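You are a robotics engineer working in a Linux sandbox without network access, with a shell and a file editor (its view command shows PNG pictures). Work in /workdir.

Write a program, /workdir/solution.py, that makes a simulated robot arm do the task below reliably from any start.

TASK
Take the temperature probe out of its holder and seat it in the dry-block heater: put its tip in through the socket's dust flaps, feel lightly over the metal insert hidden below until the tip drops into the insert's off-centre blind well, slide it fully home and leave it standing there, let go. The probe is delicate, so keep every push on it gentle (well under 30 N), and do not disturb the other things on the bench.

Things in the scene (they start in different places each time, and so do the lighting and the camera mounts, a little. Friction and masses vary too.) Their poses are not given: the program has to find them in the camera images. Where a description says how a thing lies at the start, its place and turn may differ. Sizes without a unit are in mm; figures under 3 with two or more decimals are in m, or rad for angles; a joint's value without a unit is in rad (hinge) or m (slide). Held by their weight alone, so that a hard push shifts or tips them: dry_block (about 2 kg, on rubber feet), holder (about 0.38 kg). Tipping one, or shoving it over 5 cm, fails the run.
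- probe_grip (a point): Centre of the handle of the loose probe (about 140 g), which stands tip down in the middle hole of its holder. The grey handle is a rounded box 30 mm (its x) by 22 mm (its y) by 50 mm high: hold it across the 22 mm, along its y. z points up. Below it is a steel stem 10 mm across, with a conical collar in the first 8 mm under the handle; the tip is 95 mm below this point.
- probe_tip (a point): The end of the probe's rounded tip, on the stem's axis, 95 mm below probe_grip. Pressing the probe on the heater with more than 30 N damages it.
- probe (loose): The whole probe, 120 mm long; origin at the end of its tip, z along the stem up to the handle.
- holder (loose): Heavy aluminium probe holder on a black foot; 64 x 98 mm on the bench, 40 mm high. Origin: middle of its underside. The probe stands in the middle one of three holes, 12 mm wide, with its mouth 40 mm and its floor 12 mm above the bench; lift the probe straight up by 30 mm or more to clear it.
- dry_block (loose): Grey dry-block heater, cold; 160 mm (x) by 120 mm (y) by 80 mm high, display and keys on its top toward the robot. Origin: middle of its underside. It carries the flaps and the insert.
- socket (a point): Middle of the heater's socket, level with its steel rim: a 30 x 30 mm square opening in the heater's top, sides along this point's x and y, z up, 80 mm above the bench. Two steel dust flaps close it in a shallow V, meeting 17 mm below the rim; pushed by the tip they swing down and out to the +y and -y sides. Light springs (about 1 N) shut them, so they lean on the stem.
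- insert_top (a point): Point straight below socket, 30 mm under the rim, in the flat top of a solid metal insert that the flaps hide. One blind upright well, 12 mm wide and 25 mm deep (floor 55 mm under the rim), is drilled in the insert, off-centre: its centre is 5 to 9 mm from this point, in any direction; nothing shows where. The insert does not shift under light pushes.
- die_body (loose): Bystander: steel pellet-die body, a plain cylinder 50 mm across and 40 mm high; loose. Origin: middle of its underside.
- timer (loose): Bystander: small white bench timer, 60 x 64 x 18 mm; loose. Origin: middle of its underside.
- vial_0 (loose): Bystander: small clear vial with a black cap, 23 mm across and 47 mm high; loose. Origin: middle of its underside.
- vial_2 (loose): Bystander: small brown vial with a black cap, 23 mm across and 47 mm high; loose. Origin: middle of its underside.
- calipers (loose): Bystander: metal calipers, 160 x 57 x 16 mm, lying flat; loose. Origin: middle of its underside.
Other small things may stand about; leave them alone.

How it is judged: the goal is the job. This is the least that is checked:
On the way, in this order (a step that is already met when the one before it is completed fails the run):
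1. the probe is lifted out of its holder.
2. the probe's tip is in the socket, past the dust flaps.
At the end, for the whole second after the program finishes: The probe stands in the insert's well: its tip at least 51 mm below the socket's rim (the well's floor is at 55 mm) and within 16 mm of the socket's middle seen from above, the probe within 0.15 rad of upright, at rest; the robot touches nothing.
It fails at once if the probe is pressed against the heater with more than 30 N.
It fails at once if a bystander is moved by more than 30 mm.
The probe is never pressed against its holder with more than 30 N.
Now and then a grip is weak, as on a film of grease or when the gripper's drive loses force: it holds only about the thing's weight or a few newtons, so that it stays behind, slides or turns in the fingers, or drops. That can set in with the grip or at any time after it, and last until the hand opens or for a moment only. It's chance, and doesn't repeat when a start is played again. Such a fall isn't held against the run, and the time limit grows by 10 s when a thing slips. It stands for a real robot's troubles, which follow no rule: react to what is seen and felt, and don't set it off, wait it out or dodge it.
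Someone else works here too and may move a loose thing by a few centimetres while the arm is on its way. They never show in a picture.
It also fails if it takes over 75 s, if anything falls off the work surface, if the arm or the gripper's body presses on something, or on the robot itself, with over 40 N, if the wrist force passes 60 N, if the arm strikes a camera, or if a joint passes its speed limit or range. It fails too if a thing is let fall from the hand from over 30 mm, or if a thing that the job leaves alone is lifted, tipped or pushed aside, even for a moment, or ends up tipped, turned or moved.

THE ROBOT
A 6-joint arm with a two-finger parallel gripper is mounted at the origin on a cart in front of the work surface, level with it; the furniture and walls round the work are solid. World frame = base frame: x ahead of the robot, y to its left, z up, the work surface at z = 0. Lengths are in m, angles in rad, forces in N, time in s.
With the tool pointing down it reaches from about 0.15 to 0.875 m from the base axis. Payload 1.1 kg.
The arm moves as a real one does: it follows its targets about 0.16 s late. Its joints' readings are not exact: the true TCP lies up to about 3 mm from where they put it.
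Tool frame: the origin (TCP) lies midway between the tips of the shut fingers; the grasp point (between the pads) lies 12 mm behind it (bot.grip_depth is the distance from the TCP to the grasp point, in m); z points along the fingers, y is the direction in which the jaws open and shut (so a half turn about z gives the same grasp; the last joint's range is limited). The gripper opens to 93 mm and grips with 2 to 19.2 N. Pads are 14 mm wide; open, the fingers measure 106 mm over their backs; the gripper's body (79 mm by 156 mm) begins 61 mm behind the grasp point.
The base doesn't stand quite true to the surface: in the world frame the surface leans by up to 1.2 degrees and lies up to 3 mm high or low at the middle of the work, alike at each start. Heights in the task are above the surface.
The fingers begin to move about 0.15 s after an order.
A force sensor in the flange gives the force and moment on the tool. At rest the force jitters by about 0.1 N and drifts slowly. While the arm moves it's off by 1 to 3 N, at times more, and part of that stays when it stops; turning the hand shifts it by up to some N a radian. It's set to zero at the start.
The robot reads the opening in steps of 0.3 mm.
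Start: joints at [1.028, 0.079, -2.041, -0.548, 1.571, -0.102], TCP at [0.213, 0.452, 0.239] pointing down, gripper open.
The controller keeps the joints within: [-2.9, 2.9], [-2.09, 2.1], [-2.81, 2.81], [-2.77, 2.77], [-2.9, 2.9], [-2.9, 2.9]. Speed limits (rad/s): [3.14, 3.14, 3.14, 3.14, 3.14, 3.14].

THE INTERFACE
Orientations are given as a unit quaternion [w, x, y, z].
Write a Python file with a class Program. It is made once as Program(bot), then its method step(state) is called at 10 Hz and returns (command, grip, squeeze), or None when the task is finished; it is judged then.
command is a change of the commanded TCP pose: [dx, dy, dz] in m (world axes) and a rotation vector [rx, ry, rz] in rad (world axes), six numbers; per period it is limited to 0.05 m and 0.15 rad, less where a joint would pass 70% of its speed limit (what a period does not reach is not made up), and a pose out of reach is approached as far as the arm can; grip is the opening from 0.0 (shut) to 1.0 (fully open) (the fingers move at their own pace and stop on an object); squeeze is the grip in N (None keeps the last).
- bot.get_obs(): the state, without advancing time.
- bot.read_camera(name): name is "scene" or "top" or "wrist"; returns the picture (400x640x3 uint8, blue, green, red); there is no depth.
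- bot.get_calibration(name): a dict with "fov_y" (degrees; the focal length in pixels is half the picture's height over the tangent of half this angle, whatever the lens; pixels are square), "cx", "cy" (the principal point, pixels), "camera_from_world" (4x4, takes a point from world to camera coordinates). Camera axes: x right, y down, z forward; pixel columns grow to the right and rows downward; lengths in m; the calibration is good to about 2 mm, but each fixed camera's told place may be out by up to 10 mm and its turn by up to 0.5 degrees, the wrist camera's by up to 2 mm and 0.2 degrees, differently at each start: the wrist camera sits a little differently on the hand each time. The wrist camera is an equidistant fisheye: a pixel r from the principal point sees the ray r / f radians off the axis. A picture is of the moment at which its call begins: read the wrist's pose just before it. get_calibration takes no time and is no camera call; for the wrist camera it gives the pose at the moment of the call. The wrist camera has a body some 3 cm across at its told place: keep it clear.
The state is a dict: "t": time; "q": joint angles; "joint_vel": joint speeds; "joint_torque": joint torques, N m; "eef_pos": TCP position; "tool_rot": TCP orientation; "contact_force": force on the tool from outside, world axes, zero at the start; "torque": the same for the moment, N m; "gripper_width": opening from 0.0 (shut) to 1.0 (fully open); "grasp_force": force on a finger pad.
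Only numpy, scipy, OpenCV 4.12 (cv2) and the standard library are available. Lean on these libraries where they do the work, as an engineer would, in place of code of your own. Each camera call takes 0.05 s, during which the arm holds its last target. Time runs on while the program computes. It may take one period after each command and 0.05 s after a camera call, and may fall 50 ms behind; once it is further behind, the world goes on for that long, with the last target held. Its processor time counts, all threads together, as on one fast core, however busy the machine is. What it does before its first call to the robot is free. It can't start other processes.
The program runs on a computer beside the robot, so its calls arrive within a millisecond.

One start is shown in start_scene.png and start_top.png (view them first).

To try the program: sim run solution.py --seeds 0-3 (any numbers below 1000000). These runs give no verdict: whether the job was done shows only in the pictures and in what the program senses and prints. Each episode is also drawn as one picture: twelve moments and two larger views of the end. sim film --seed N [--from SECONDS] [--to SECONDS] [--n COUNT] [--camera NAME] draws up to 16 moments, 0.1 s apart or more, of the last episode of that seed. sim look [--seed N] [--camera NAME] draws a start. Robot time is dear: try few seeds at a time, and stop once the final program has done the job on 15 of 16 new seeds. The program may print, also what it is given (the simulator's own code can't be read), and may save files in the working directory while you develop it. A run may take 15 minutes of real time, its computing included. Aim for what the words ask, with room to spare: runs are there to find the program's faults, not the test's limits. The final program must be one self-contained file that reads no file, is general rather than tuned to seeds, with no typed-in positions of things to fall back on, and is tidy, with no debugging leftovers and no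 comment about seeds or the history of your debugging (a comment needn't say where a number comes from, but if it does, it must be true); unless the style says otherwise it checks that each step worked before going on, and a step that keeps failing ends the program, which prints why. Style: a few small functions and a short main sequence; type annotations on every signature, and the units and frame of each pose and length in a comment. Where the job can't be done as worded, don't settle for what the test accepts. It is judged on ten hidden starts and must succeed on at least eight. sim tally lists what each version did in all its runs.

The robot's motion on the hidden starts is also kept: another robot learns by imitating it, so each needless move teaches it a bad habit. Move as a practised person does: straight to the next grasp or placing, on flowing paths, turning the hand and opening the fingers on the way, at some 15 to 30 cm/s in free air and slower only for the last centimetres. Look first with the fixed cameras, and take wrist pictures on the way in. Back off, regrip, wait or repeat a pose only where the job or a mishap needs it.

View /workdir/start_scene.png

View /workdir/start_top.png

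```bash
cd /workdir; ls -la; sim --help; sim run --help; sim look --help; sim film --help; nproc; python3 -V
```

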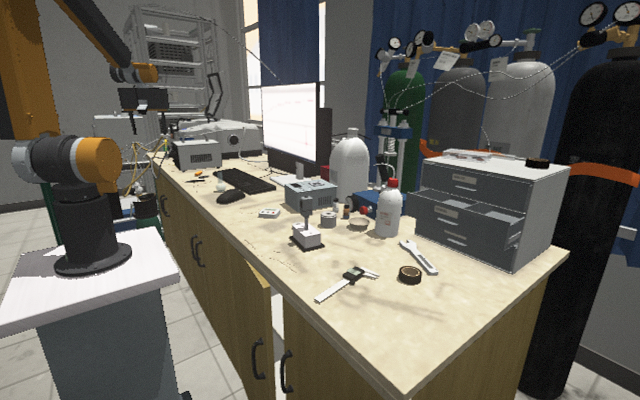

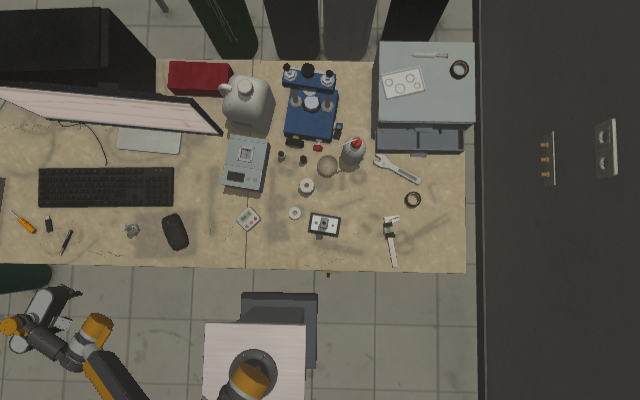

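```text
total 760
drwxr-xr-x  3 agent agent   4096 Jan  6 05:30 .
drwxr-xr-x 23 root  root    4096 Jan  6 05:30 ..
drwxr-xr-x  2 agent agent   4096 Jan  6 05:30 pics
-rw-r--r--  1 agent agent 451587 Jan  1  1970 start_scene.png
-rw-r--r--  1 agent agent 307209 Jan  1  1970 start_top.png
usage: sim [-h] {run,look,film,tally} ...

positional arguments:
  {run,look,film,tally}

options:
  -h, --help            show this help message and exit
usage: sim run [-h] [--seeds SEEDS] [--film] program

positional arguments:
  program

options:
  -h, --help     show this help message and exit
  --seeds SEEDS
  --film
usage: sim look [-h] [--seed SEED] [--camera CAMERA]

options:
  -h, --help       show this help message and exit
  --seed SEED
  --camera CAMERA
usage: sim film [-h] [--seed SEED] [--from START] [--to STOP] [--n N]
                [--camera CAMERA]

options:
  -h, --help       show this help message and exit
  --seed SEED
  --from START
  --to STOP
  --n N
  --camera CAMERA
4
Python 3.13.15
```

```bash
cd /workdir; for s in 0 1 2 3; do sim look --seed $s --camera top; done; sim look --seed 0 --camera wrist; sim look --seed 0; ls pics; sim tally
```

```text
picture: /workdir/pics/look_1.png
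picture: /workdir/pics/look_2.png
picture: /workdir/pics/look_3.png
picture: /workdir/pics/look_4.png
picture: /workdir/pics/look_5.png
picture: /workdir/pics/look_6.png
look_1.png
look_2.png
look_3.png
look_4.png
look_5.png
look_6.png
no runs yet
```

```bash
cd /workdir; python3 -c "
import cv2,numpy as np
im=[cv2.imread(f'pics/look_{i}.png') for i in range(1,7)]
print([i.shape for i in im])
c=[cv2.resize(i[90:290,180:460],None,fx=3,fy=3,interpolation=cv2.INTER_CUBIC) for i in im[:4]]
cv2.imwrite('v.png',np.vstack([np.hstack(c[:2]),np.hstack(c[2:])]))"
```

View /workdir/v.png

View /workdir/pics/look_5.png

```text
[(400, 640, 3), (400, 640, 3), (400, 640, 3), (400, 640, 3), (400, 640, 3), (400, 640, 3)]
```

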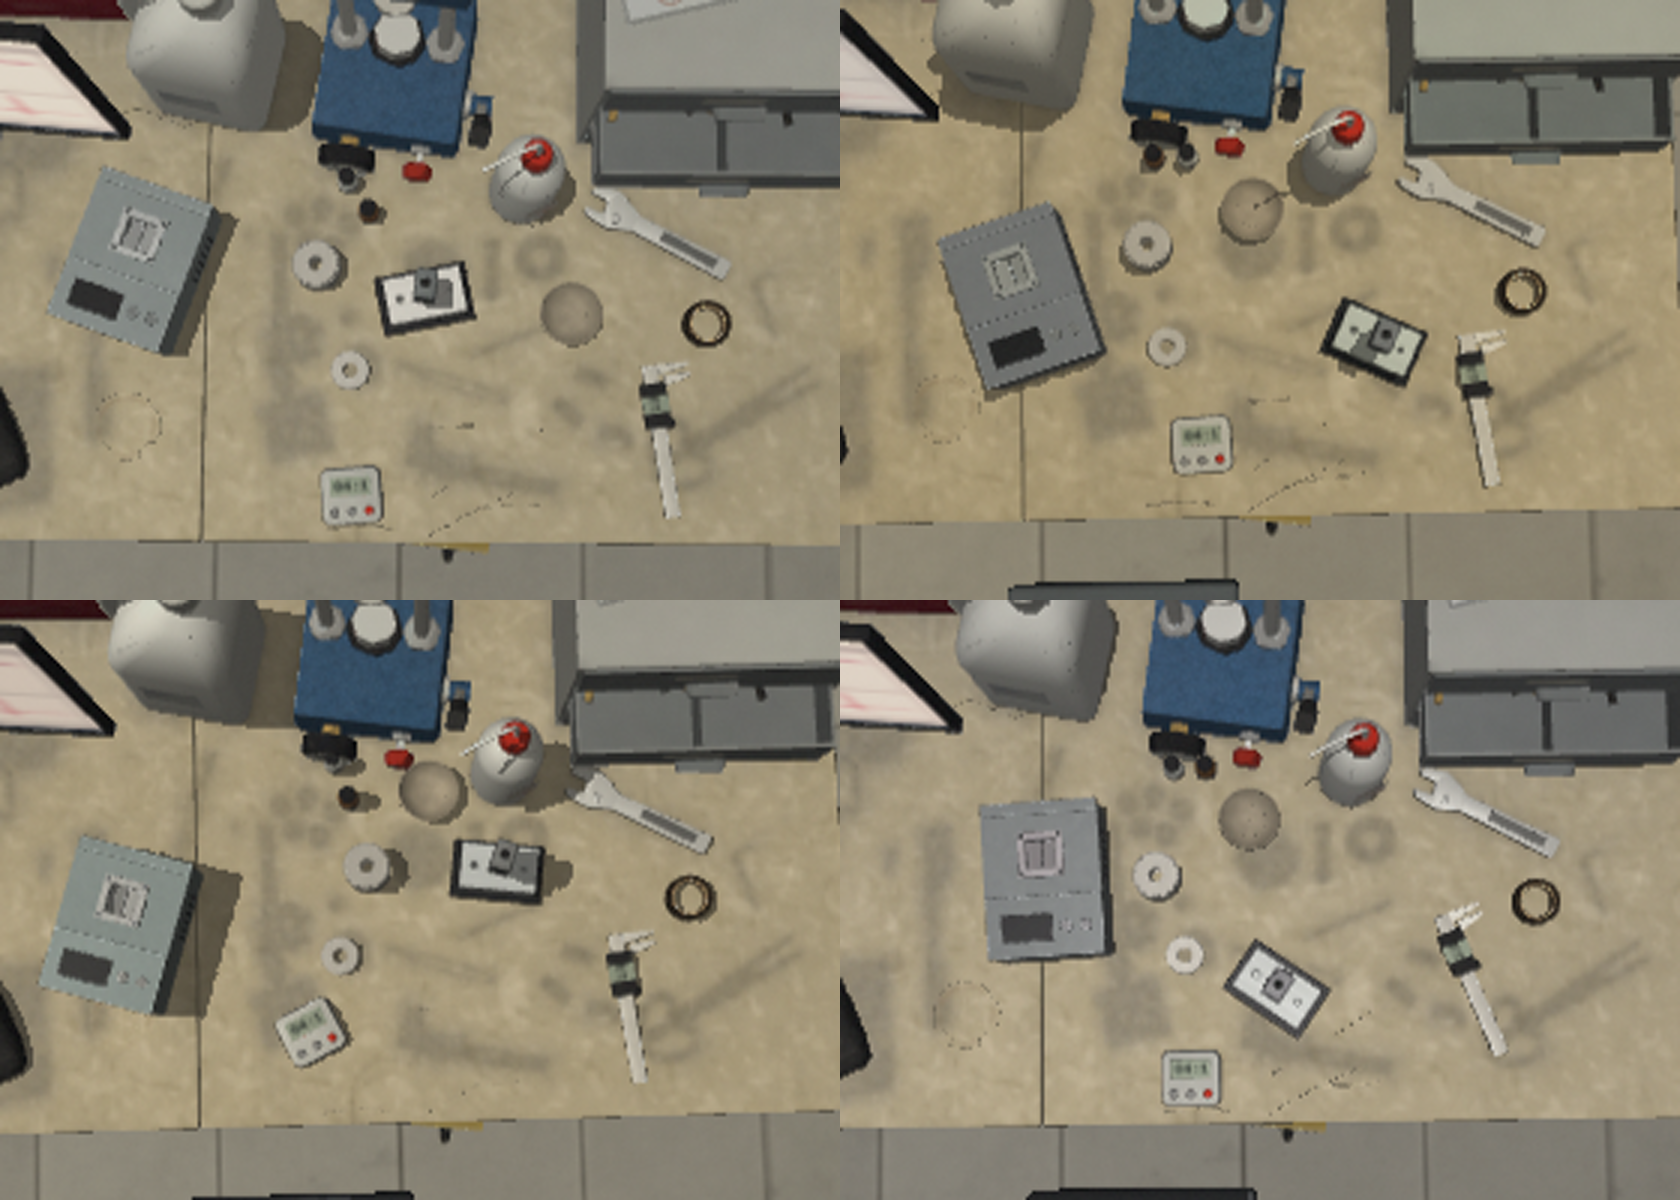

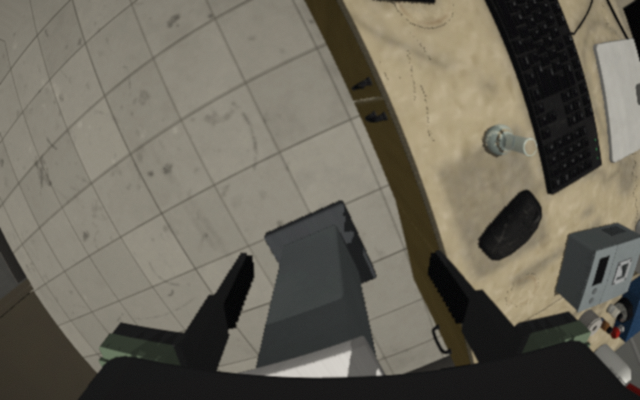

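```bash
cd /workdir; mkdir -p data; cat > p0.py <<'E'
import numpy as np, cv2, pickle, time
np.set_printoptions(precision=4,suppress=True)
class Program:
    def __init__(s,bot):
        print([a for a in dir(bot) if not a.startswith('_')], bot.grip_depth)
        o=bot.get_obs(); print(o)
        d={'obs':o}
        for n in ('top','scene','wrist'):
            c=bot.get_calibration(n); print(n,c); d[n]=(bot.read_camera(n),c)
        pickle.dump(d,open(f'data/s{time.time():.3f}.pkl','wb'))
    def step(s,st): return None
E
sim run p0.py --seeds 0-1; ls data
```

```text
seed 0: ran (1.45 s)
  peaks (forces smoothed over 0.04 s; joint_speed as a share of its limit): {'wrist_N': 0.02, 'joint_speed': 0.0}
  printed:
    ['PlanningError', 'get_calibration', 'get_obs', 'grip_depth', 'read_camera'] 0.0115
    {'t': 0.0, 'q': array([ 1.0277,  0.0792, -2.0405, -0.5476,  1.5708, -0.1023]), 'joint_vel': array([ 0.0007, -0.0003, -0.0014, -0.0005, -0.0016, -0.0004]), 'joint_torque': array([ 0.0264, -9.9387,  9.5074, -1.6585, -0.0057,  0.0013]), 'eef_pos': array([0.2132, 0.4521, 0.2381]), 'tool_rot': array([ 0.0003,  0.8446,  0.5354, -0.0006]), 'contact_force': array([0., 0., 0.]), 'torque': array([-0.    , -0.0005,  0.0003]), 'grasp_force': 0.0, 'gripper_width': 1.0011168384879725}
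    top {'fov_y': 47.68546403189202, 'cx': 318.50682711470057, 'cy': 196.3123049800799, 'camera_from_world': array([[-0.0002, -1.    , -0.0038, -0.1844],
           [-0.9952,  0.0005, -0.0983,  0.5565],
           [ 0.0983,  0.0038, -0.9951,  1.3888],
           [ 0.    ,  0.    ,  0.    ,  1.    ]])}
    scene {'fov_y': 67.46581568417741, 'cx': 322.9303975361797, 'cy': 196.2421574094233, 'camera_from_world': array([[ 0.8039, -0.5938, -0.0335, -0.5477],
           [-0.2088, -0.2291, -0.9508,  0.147 ],
           [ 0.5568,  0.7714, -0.3081,  0.7415],
           [ 0.    ,  0.    ,  0.    ,  1.    ]])}
    wrist {'fov_y': 65.70646984690485, 'cx': 322.7663831135124, 'cy': 200.88388062238357, 'camera_from_world': array([[ 0.9041, -0.4272,  0.0007,  0.0094],
           [-0.4087, -0.8644,  0.2931,  0.4398],
           [-0.1246, -0.2653, -0.9561,  0.5324],
           [ 0.    ,  0.    ,  0.    ,  1.    ]])}
seed 1: ran (1.45 s)
  peaks (forces smoothed over 0.04 s; joint_speed as a share of its limit): {'wrist_N': 0.02, 'joint_speed': 0.0}
  printed:
    ['PlanningError', 'get_calibration', 'get_obs', 'grip_depth', 'read_camera'] 0.0115
    {'t': 0.0, 'q': array([ 1.0277,  0.0793, -2.0405, -0.5476,  1.5708, -0.1023]), 'joint_vel': array([-0.0003,  0.0003, -0.0012, -0.    ,  0.001 ,  0.0008]), 'joint_torque': array([ 0.0272, -9.9433,  9.5091, -1.658 , -0.0019,  0.0032]), 'eef_pos': array([0.2132, 0.4521, 0.2381]), 'tool_rot': array([ 0.0003,  0.8446,  0.5354, -0.0006]), 'contact_force': array([0., 0., 0.]), 'torque': array([0.0058, 0.0039, 0.0022]), 'grasp_force': 0.0, 'gripper_width': 1.0011168384879725}
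    top {'fov_y': 47.68546403189202, 'cx': 318.50682711470057, 'cy': 196.3123049800799, 'camera_from_world': array([[-0.0191, -0.9998, -0.003 , -0.1869],
           [-0.997 ,  0.0193, -0.0748,  0.5215],
           [ 0.0748,  0.0015, -0.9972,  1.3938],
           [ 0.    ,  0.    ,  0.    ,  1.    ]])}
    scene {'fov_y': 67.46581568417741, 'cx': 322.9303975361797, 'cy': 196.2421574094233, 'camera_from_world': array([[ 0.8026, -0.5965, -0.0034, -0.5632],
           [-0.1886, -0.2483, -0.9501,  0.1363],
           [ 0.5659,  0.7633, -0.3118,  0.7099],
           [ 0.    ,  0.    ,  0.    ,  1.    ]])}
    wrist {'fov_y': 65.70646984690485, 'cx': 322.7663831135124, 'cy': 200.88388062238357, 'camera_from_world': array([[ 0.9041, -0.4272,  0.0007,  0.0094],
           [-0.4087, -0.8644,  0.2931,  0.4398],
           [-0.1246, -0.2653, -0.9561,  0.5324],
           [ 0.    ,  0.    ,  0.    ,  1.    ]])}
2 run
s1799213505.183.pkl
s1799213505.231.pkl
```

```bash
cd /workdir; cat > util.py <<'E'
import numpy as np, cv2, pickle, glob
np.set_printoptions(precision=4,suppress=True,linewidth=200)
def proj(c,P,fish):
    T=np.array(c['camera_from_world']); p=P@T[:3,:3].T+T[:3,3]; f=200/np.tan(np.radians(c['fov_y'])/2)
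    if fish:
        r=np.hypot(p[...,0],p[...,1])+1e-12; s=f*np.arctan2(r,p[...,2])/r
    else: s=f/p[...,2]
    return np.stack([p[...,0]*s+c['cx'],p[...,1]*s+c['cy']],-1)
def back(c,uv,z,fish=False):
    T=np.array(c['camera_from_world']); f=200/np.tan(np.radians(c['fov_y'])/2)
    x,y=(uv[0]-c['cx'])/f,(uv[1]-c['cy'])/f
    if fish:
        r=np.hypot(x,y); d=np.array([x/r*np.sin(r),y/r*np.sin(r),np.cos(r)])
    else: d=np.array([x,y,1])
    d=T[:3,:3].T@d; o=-T[:3,:3].T@T[:3,3]
    return o+d*(z-o[2])/d[2]
def rect(im,c,cen,yaw,half,res,fish):
    a=np.arange(-half,half+res/2,res); X,Y=np.meshgrid(-a,-a,indexing='ij')
    P=np.stack([cen[0]+X*np.cos(yaw)-Y*np.sin(yaw),cen[1]+X*np.sin(yaw)+Y*np.cos(yaw),0*X+cen[2]],-1)
    m=proj(c,P,fish).astype(np.float32)
    return cv2.remap(im,m[...,0],m[...,1],cv2.INTER_CUBIC)
E
python3 -c "
from util import *
d=pickle.load(open(sorted(glob.glob('data/s*'))[0],'rb'))
im,c=d['top']
for n,uv,z in [('probe',(180+427/3,90+286/3),.132),('holder',(180+425/3,90+298/3),.02),('sock',(180+138/3,90+233/3),.08),('bottle',(180+537/3,90+155/3),.18)]: print(n,back(c,uv,z))
for z in (.1,.2,.3,.4,.5): print(back(c,(222,134),z),back(c,(205,109),z))
cv2.imwrite('v.png',np.vstack([cv2.resize(d['scene'][0][60:280,180:500],None,fx=4,fy=4,interpolation=cv2.INTER_CUBIC),cv2.resize(im[40:200,60:380],None,fx=4,fy=4,interpolation=cv2.INTER_CUBIC)]))
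"
```

View /workdir/v.png

```text
probe [ 0.5408 -0.2087  0.132 ]
holder [ 0.5394 -0.2072  0.02  ]
sock [0.6049 0.0792 0.08  ]
bottle [ 0.6565 -0.3131  0.18  ]
[0.7033 0.0866 0.1   ] [0.78   0.1372 0.1   ]
[0.6813 0.0651 0.2   ] [0.7523 0.1119 0.2   ]
[0.6594 0.0436 0.3   ] [0.7246 0.0865 0.3   ]
[0.6375 0.0221 0.4   ] [0.6969 0.0612 0.4   ]
[0.6156 0.0006 0.5   ] [0.6692 0.0359 0.5   ]
```

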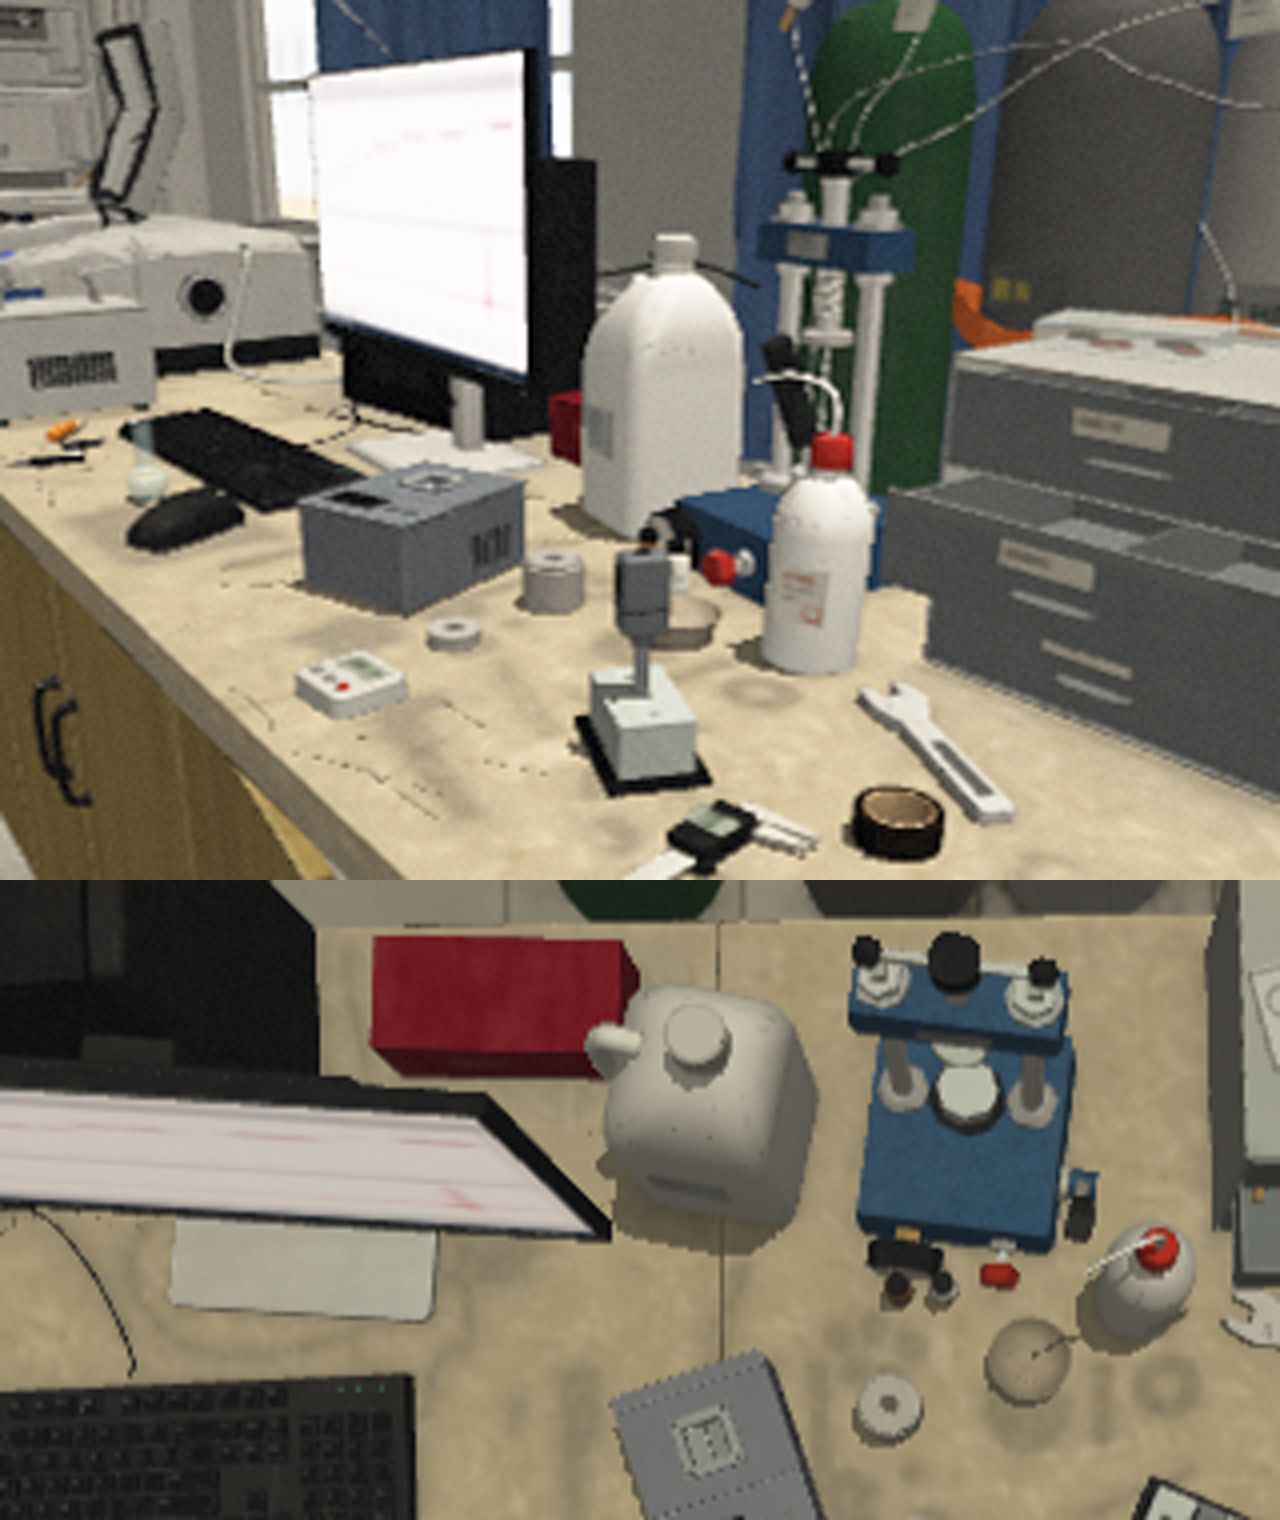

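```bash
cd /workdir; python3 -c "
from util import *
d=pickle.load(open(sorted(glob.glob('data/s*'))[1],'rb'))
im,c=d['top']; print(c)
for n,uv,z in [('probe',(180+427/3,90+286/3),.132),('holder',(180+425/3,90+298/3),.02),('sock',(180+138/3,90+233/3),.08),('bottle',(180+537/3,90+155/3),.18)]: print(n,back(c,uv,z))
"
cat > p1.py <<'E'
import numpy as np, cv2, pickle, time
from scipy.spatial.transform import Rotation as R
np.set_printoptions(precision=4,suppress=True)
def down(y): return R.from_euler('z',y)*R.from_euler('x',np.pi)
class Program:
    def __init__(s,bot):
        s.b=bot; o=bot.get_obs(); s.p=o['eef_pos'].copy(); s.r=R.from_quat(np.roll(o['tool_rot'],-1)); s.g=s.main(); s.log=[]; s.pics=[]
    def snap(s,n='wrist'):
        c=s.b.get_calibration(n); o=s.b.get_obs(); s.pics.append((n,s.b.read_camera(n),c,o))
    def move(s,p,y,T,snap=True):
        p0,r0=s.p.copy(),s.r; rv=(down(y)*r0.inv()).as_rotvec(); n=int(T*10)
        for i in range(1,n+1):
            u=i/n; u=u*u*(3-2*u); pn=p0+u*(np.array(p)-p0); rn=R.from_rotvec(u*rv)*r0
            c=np.r_[pn-s.p,(rn*s.r.inv()).as_rotvec()]; s.p,s.r=pn,rn
            if snap and i%3==0: s.snap()
            yield c,1.0,None
        for i in range(5): yield np.zeros(6),1.0,None
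        s.snap()
    def main(s):
        s.snap('top'); s.snap('scene')
        yield from s.move([.50,-.205,.24],0,3.4)
        yield from s.move([.53,-.205,.16],0,1)
        yield from s.move([.55,.07,.22],0,1.6)
        yield from s.move([.58,.07,.14],-.3,1)
        pickle.dump((s.log,s.pics),open('data/e0.pkl','wb'))
    def step(s,st):
        s.log.append((st,s.p.copy())); return next(s.g,None)
E
sim run p1.py --seeds 0
python3 -c "
from util import *
log,pics=pickle.load(open('data/e0.pkl','rb'))
for o,p in log[::2]: print(round(o['t'],2),p,o['eef_pos']-p,o['contact_force'],o['torque'])
print([(i,round(p[3]['t'],2)) for i,p in enumerate(pics)])
"
```

```text
{'fov_y': 47.68546403189202, 'cx': 318.50682711470057, 'cy': 196.3123049800799, 'camera_from_world': array([[-0.0002, -1.    , -0.0038, -0.1844],
       [-0.9952,  0.0005, -0.0983,  0.5565],
       [ 0.0983,  0.0038, -0.9951,  1.3888],
       [ 0.    ,  0.    ,  0.    ,  1.    ]])}
probe [ 0.5781 -0.1961  0.132 ]
holder [ 0.5792 -0.1945  0.02  ]
sock [0.6387 0.0957 0.08  ]
bottle [ 0.6962 -0.2995  0.18  ]
seed 0: ran (11.7 s)
  peaks (forces smoothed over 0.04 s; joint_speed as a share of its limit): {'wrist_N': 0.95, 'joint_speed': 0.26}
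seed 0 drawn, picture: /workdir/pics/film_3_0.png
1 run
0.0 [0.2132 0.4521 0.2381] [0. 0. 0.] [0. 0. 0.] [-0.     -0.0005  0.0003]
0.3 [0.2161 0.4455 0.2381] [-0.0024  0.0062  0.0002] [-0.488   0.01    0.2179] [-0.0023  0.0117  0.0019]
0.55 [0.2242 0.4269 0.2382] [-0.006   0.0143  0.0003] [-0.3283  0.6159 -0.9038] [0.0287 0.0083 0.0048]
0.8 [0.2369 0.3979 0.2383] [-0.0076  0.0184  0.0007] [-0.1296  0.7464 -0.1924] [ 0.0195 -0.0125 -0.0035]
1.0 [0.2534 0.3601 0.2384] [-0.012   0.0287  0.0004] [ 0.9162  0.4302 -0.9102] [ 0.0066 -0.0295 -0.0051]
1.25 [0.2731 0.315  0.2385] [-0.0137  0.0331  0.0006] [1.0893 0.0519 0.0521] [ 0.0108 -0.0454 -0.0022]
1.5 [0.2952 0.2643 0.2387] [-0.0129  0.0317  0.001 ] [ 2.5958  0.7562 -0.1222] [ 0.0069 -0.0779 -0.0174]
1.7 [0.3191 0.2096 0.2388] [-0.0172  0.0417  0.0007] [ 3.0634 -0.8865 -0.2705] [-0.0296 -0.0964 -0.0131]
1.95 [0.344  0.1525 0.239 ] [-0.0173  0.0418  0.0008] [ 5.4581 -0.9781 -0.7884] [-0.0273 -0.141  -0.0276]
2.2 [0.3693 0.0946 0.2391] [-0.0151  0.0358  0.0009] [ 3.6674 -2.274   0.0213] [-0.063  -0.1643 -0.0349]
2.4 [0.3942 0.0375 0.2393] [-0.0192  0.0435  0.0007] [ 5.7353 -2.8947 -1.0681] [-0.1062 -0.1977 -0.0481]
2.65 [ 0.418  -0.0172  0.2395] [-0.018   0.04    0.0008] [ 6.6412 -3.5644 -0.1677] [-0.1154 -0.2098 -0.0497]
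2.9 [ 0.4402 -0.0679  0.2396] [-0.0145  0.0311  0.0005] [ 7.5623 -5.2935  0.0378] [-0.1603 -0.2425 -0.0656]
3.1 [ 0.4598 -0.113   0.2397] [-0.0157  0.0345  0.0011] [ 8.3126 -4.2927  0.3995] [-0.1935 -0.268  -0.0716]
3.35 [ 0.4764 -0.1508  0.2398] [-0.0123  0.0276  0.0011] [ 7.3449 -7.3142  0.2425] [-0.2185 -0.2719 -0.0787]
3.6 [ 0.489  -0.1799  0.2399] [-0.0078  0.0174  0.0006] [ 7.3675 -6.9599 -1.3407] [-0.2603 -0.2766 -0.0884]
3.8 [ 0.4971 -0.1984  0.24  ] [-0.0059  0.0141  0.0007] [ 8.5093 -7.8088  0.3311] [-0.2715 -0.2884 -0.0891]
4.05 [ 0.5   -0.205  0.24 ] [-0.0018  0.0045  0.0003] [ 8.2919 -7.4047 -0.2679] [-0.2583 -0.2876 -0.0847]
4.25 [ 0.5   -0.205  0.24 ] [-0.0001  0.0006  0.0004] [ 8.6082 -7.5456 -0.0187] [-0.2659 -0.3097 -0.0972]
4.45 [ 0.5   -0.205  0.24 ] [0.0001 0.0003 0.0005] [ 8.3866 -7.3804 -0.5037] [-0.268  -0.2847 -0.0851]
4.7 [ 0.5008 -0.205   0.2378] [-0.0007  0.0002  0.0026] [ 8.1671 -7.4596 -0.0709] [-0.2733 -0.2891 -0.0908]
4.95 [ 0.5065 -0.205   0.2227] [-0.0034 -0.001   0.0111] [ 8.3112 -7.5008 -0.1539] [-0.2718 -0.2751 -0.0929]
5.15 [ 0.515 -0.205  0.2  ] [-0.006  -0.0005  0.0178] [ 6.6105 -8.2526 -0.5978] [-0.2761 -0.2727 -0.0871]
5.4 [ 0.5235 -0.205   0.1773] [-0.0057 -0.      0.0167] [ 7.7463 -7.2854 -0.7497] [-0.2843 -0.2958 -0.093 ]
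5.65 [ 0.5292 -0.205   0.1622] [-0.0033  0.0004  0.0079] [ 7.7377 -7.6969  0.1699] [-0.2737 -0.2865 -0.0895]
5.85 [ 0.53  -0.205  0.16 ] [-0.0012  0.0005  0.0014] [ 8.4779 -7.624  -0.4024] [-0.2584 -0.2976 -0.0949]
6.05 [ 0.53  -0.205  0.16 ] [-0.0003  0.0003  0.0003] [ 8.2363 -7.7903  0.0461] [-0.2707 -0.2949 -0.0927]
6.25 [ 0.53  -0.205  0.16 ] [0.     0.0002 0.0006] [ 8.2922 -7.5597 -0.2535] [-0.2722 -0.2891 -0.1025]
6.5 [ 0.5309 -0.1932  0.1626] [-0.0001 -0.0098 -0.0021] [ 7.7315 -8.1892 -0.4208] [-0.2984 -0.2849 -0.0887]
6.75 [ 0.5331 -0.162   0.1694] [-0.0013 -0.0231 -0.0051] [ 8.2335 -8.5646  0.0338] [-0.3092 -0.2864 -0.0913]
7.0 [ 0.5363 -0.118   0.179 ] [-0.0014 -0.0268 -0.0052] [ 8.1918 -7.9842  0.0188] [-0.3012 -0.285  -0.0934]
7.2 [ 0.54   -0.0675  0.19  ] [-0.0023 -0.0376 -0.0079] [ 7.9216 -7.8306 -0.0004] [-0.2749 -0.3033 -0.0962]
7.45 [ 0.5437 -0.017   0.201 ] [-0.0031 -0.0357 -0.0083] [ 7.9387 -7.3199 -0.4742] [-0.3099 -0.2944 -0.0942]
7.7 [0.5469 0.027  0.2106] [-0.0025 -0.0254 -0.006 ] [ 8.1433 -7.4112 -0.7948] [-0.2714 -0.2912 -0.0927]
7.9 [0.5491 0.0582 0.2174] [-0.0023 -0.0226 -0.0055] [ 8.3715 -6.7094  0.4987] [-0.2638 -0.3015 -0.0961]
8.15 [0.55 0.07 0.22] [-0.0008 -0.0073 -0.0011] [ 7.7372 -8.0238 -0.0677] [-0.2687 -0.2884 -0.0967]
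8.35 [0.55 0.07 0.22] [-0.     -0.0005  0.0011] [ 7.8705 -8.3607  0.6349] [-0.2738 -0.2806 -0.1017]
8.55 [0.55 0.07 0.22] [ 0.     -0.0002  0.0007] [ 8.0841 -7.9701 -0.0246] [-0.2806 -0.2804 -0.1014]
8.8 [0.5508 0.07   0.2178] [-0.0008  0.      0.0026] [ 8.385  -7.9935  0.1747] [-0.2763 -0.2913 -0.1003]
9.05 [0.5565 0.07   0.2027] [-0.0032  0.0002  0.0108] [ 7.4857 -8.7429  0.1069] [-0.2956 -0.2727 -0.093 ]
9.25 [0.565 0.07  0.18 ] [-0.0055  0.0004  0.0183] [ 8.5006 -8.7896  0.5527] [-0.3033 -0.2884 -0.1025]
9.5 [0.5735 0.07   0.1573] [-0.006   0.0007  0.0166] [ 8.0779 -9.4171  0.3103] [-0.3344 -0.3035 -0.1165]
9.75 [0.5792 0.07   0.1422] [-0.0041  0.0009  0.0074] [  8.4072 -11.0962  -0.2685] [-0.3843 -0.3001 -0.1186]
9.95 [0.58 0.07 0.14] [-0.0009  0.0008  0.0018] [  8.5193 -10.8749   0.062 ] [-0.3921 -0.3007 -0.1267]
10.15 [0.58 0.07 0.14] [0.     0.0004 0.0007] [  8.6707 -10.6133   0.094 ] [-0.3763 -0.3009 -0.1263]
10.35 [0.58 0.07 0.14] [0.0001 0.0002 0.0006] [  8.6434 -11.0732   0.1175] [-0.3858 -0.2958 -0.128 ]
[(0, 0.0), (1, 0.05), (2, 0.3), (3, 0.65), (4, 1.0), (5, 1.35), (6, 1.7), (7, 2.05), (8, 2.4), (9, 2.75), (10, 3.1), (11, 3.45), (12, 3.8), (13, 4.55), (14, 4.8), (15, 5.15), (16, 5.5), (17, 6.25), (18, 6.5), (19, 6.85), (20, 7.2), (21, 7.55), (22, 7.9), (23, 8.65), (24, 8.9), (25, 9.25), (26, 9.6), (27, 10.35)]
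```

```bash
cd /workdir; python3 -c "
from util import *
log,pics=pickle.load(open('data/e0.pkl','rb'))
c=[cv2.resize(pics[i][1],None,fx=1.5,fy=1.5,interpolation=cv2.INTER_CUBIC) for i in (9,11,13,17,23,27)]
cv2.imwrite('v.png',np.vstack([np.hstack(c[:2]),np.hstack(c[2:4]),np.hstack(c[4:])]))
"
```

View /workdir/v.png

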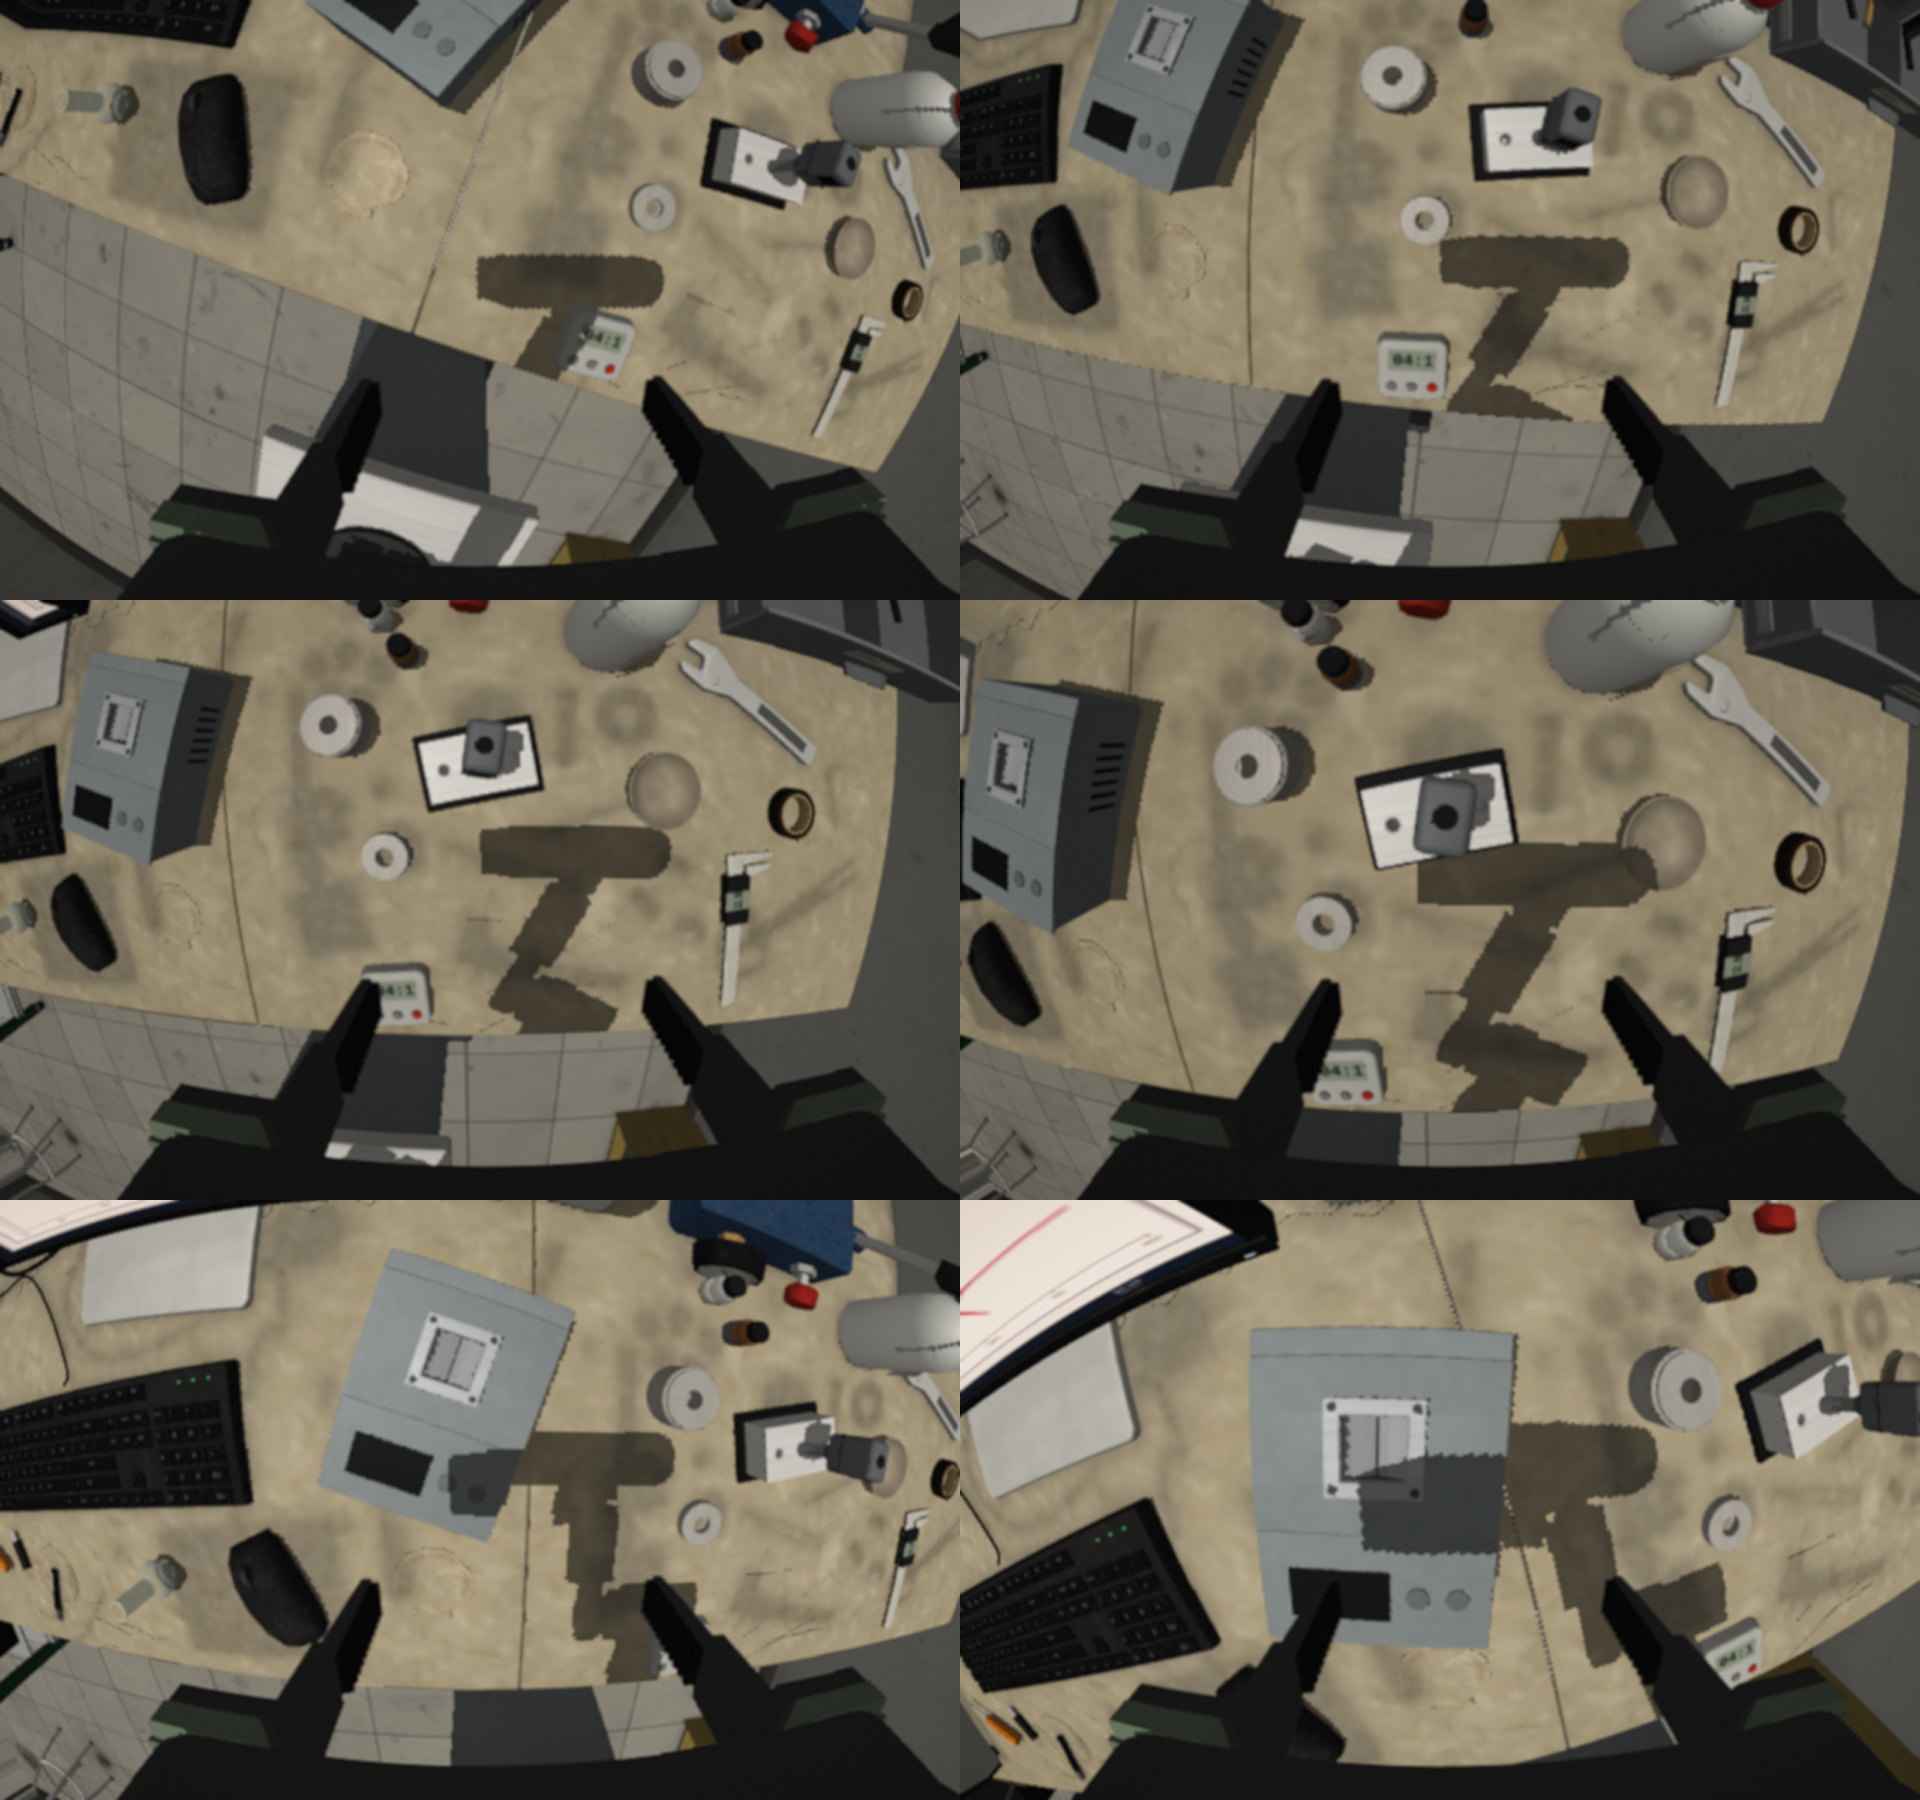

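```bash
cd /workdir; python3 -c "
from util import *
log,pics=pickle.load(open('data/e0.pkl','rb'))
print(back(pics[13][2],(484/1.5,145/1.5),.132,True),back(pics[17][2],(485/1.5,217/1.5),.132,True),back(pics[11][2],(623/1.5,113/1.5),.132,True))
print(back(pics[23][2],(455/1.5,160/1.5),.08,True),back(pics[27][2],(415/1.5,249/1.5),.08,True))
h=back(pics[17][2],(485/1.5,217/1.5),.132,True); s=back(pics[27][2],(415/1.5,249/1.5),.08,True)
r1=[rect(pics[i][1],pics[i][2],h,0,.03,.0001,True) for i in (11,13,17)]
r2=[rect(pics[i][1],pics[i][2],s,-.33,.12,.0004,True) for i in (13,23,27)]
r3=[rect(pics[13][1],pics[13][2],[h[0],h[1],z],0.17,.06,.0002,True) for z in (.005,.04)]+[rect(pics[27][1],pics[27][2],s,-.33,.03,.0001,True)]
cv2.imwrite('v.png',np.vstack([np.hstack(r1),np.hstack(r2),np.hstack(r3)]))
"
```

View /workdir/v.png

```text
[ 0.5869 -0.1956  0.132 ] [ 0.5869 -0.196   0.132 ] [ 0.5863 -0.1956  0.132 ]
[0.6292 0.0964 0.08  ] [0.6294 0.0968 0.08  ]
```

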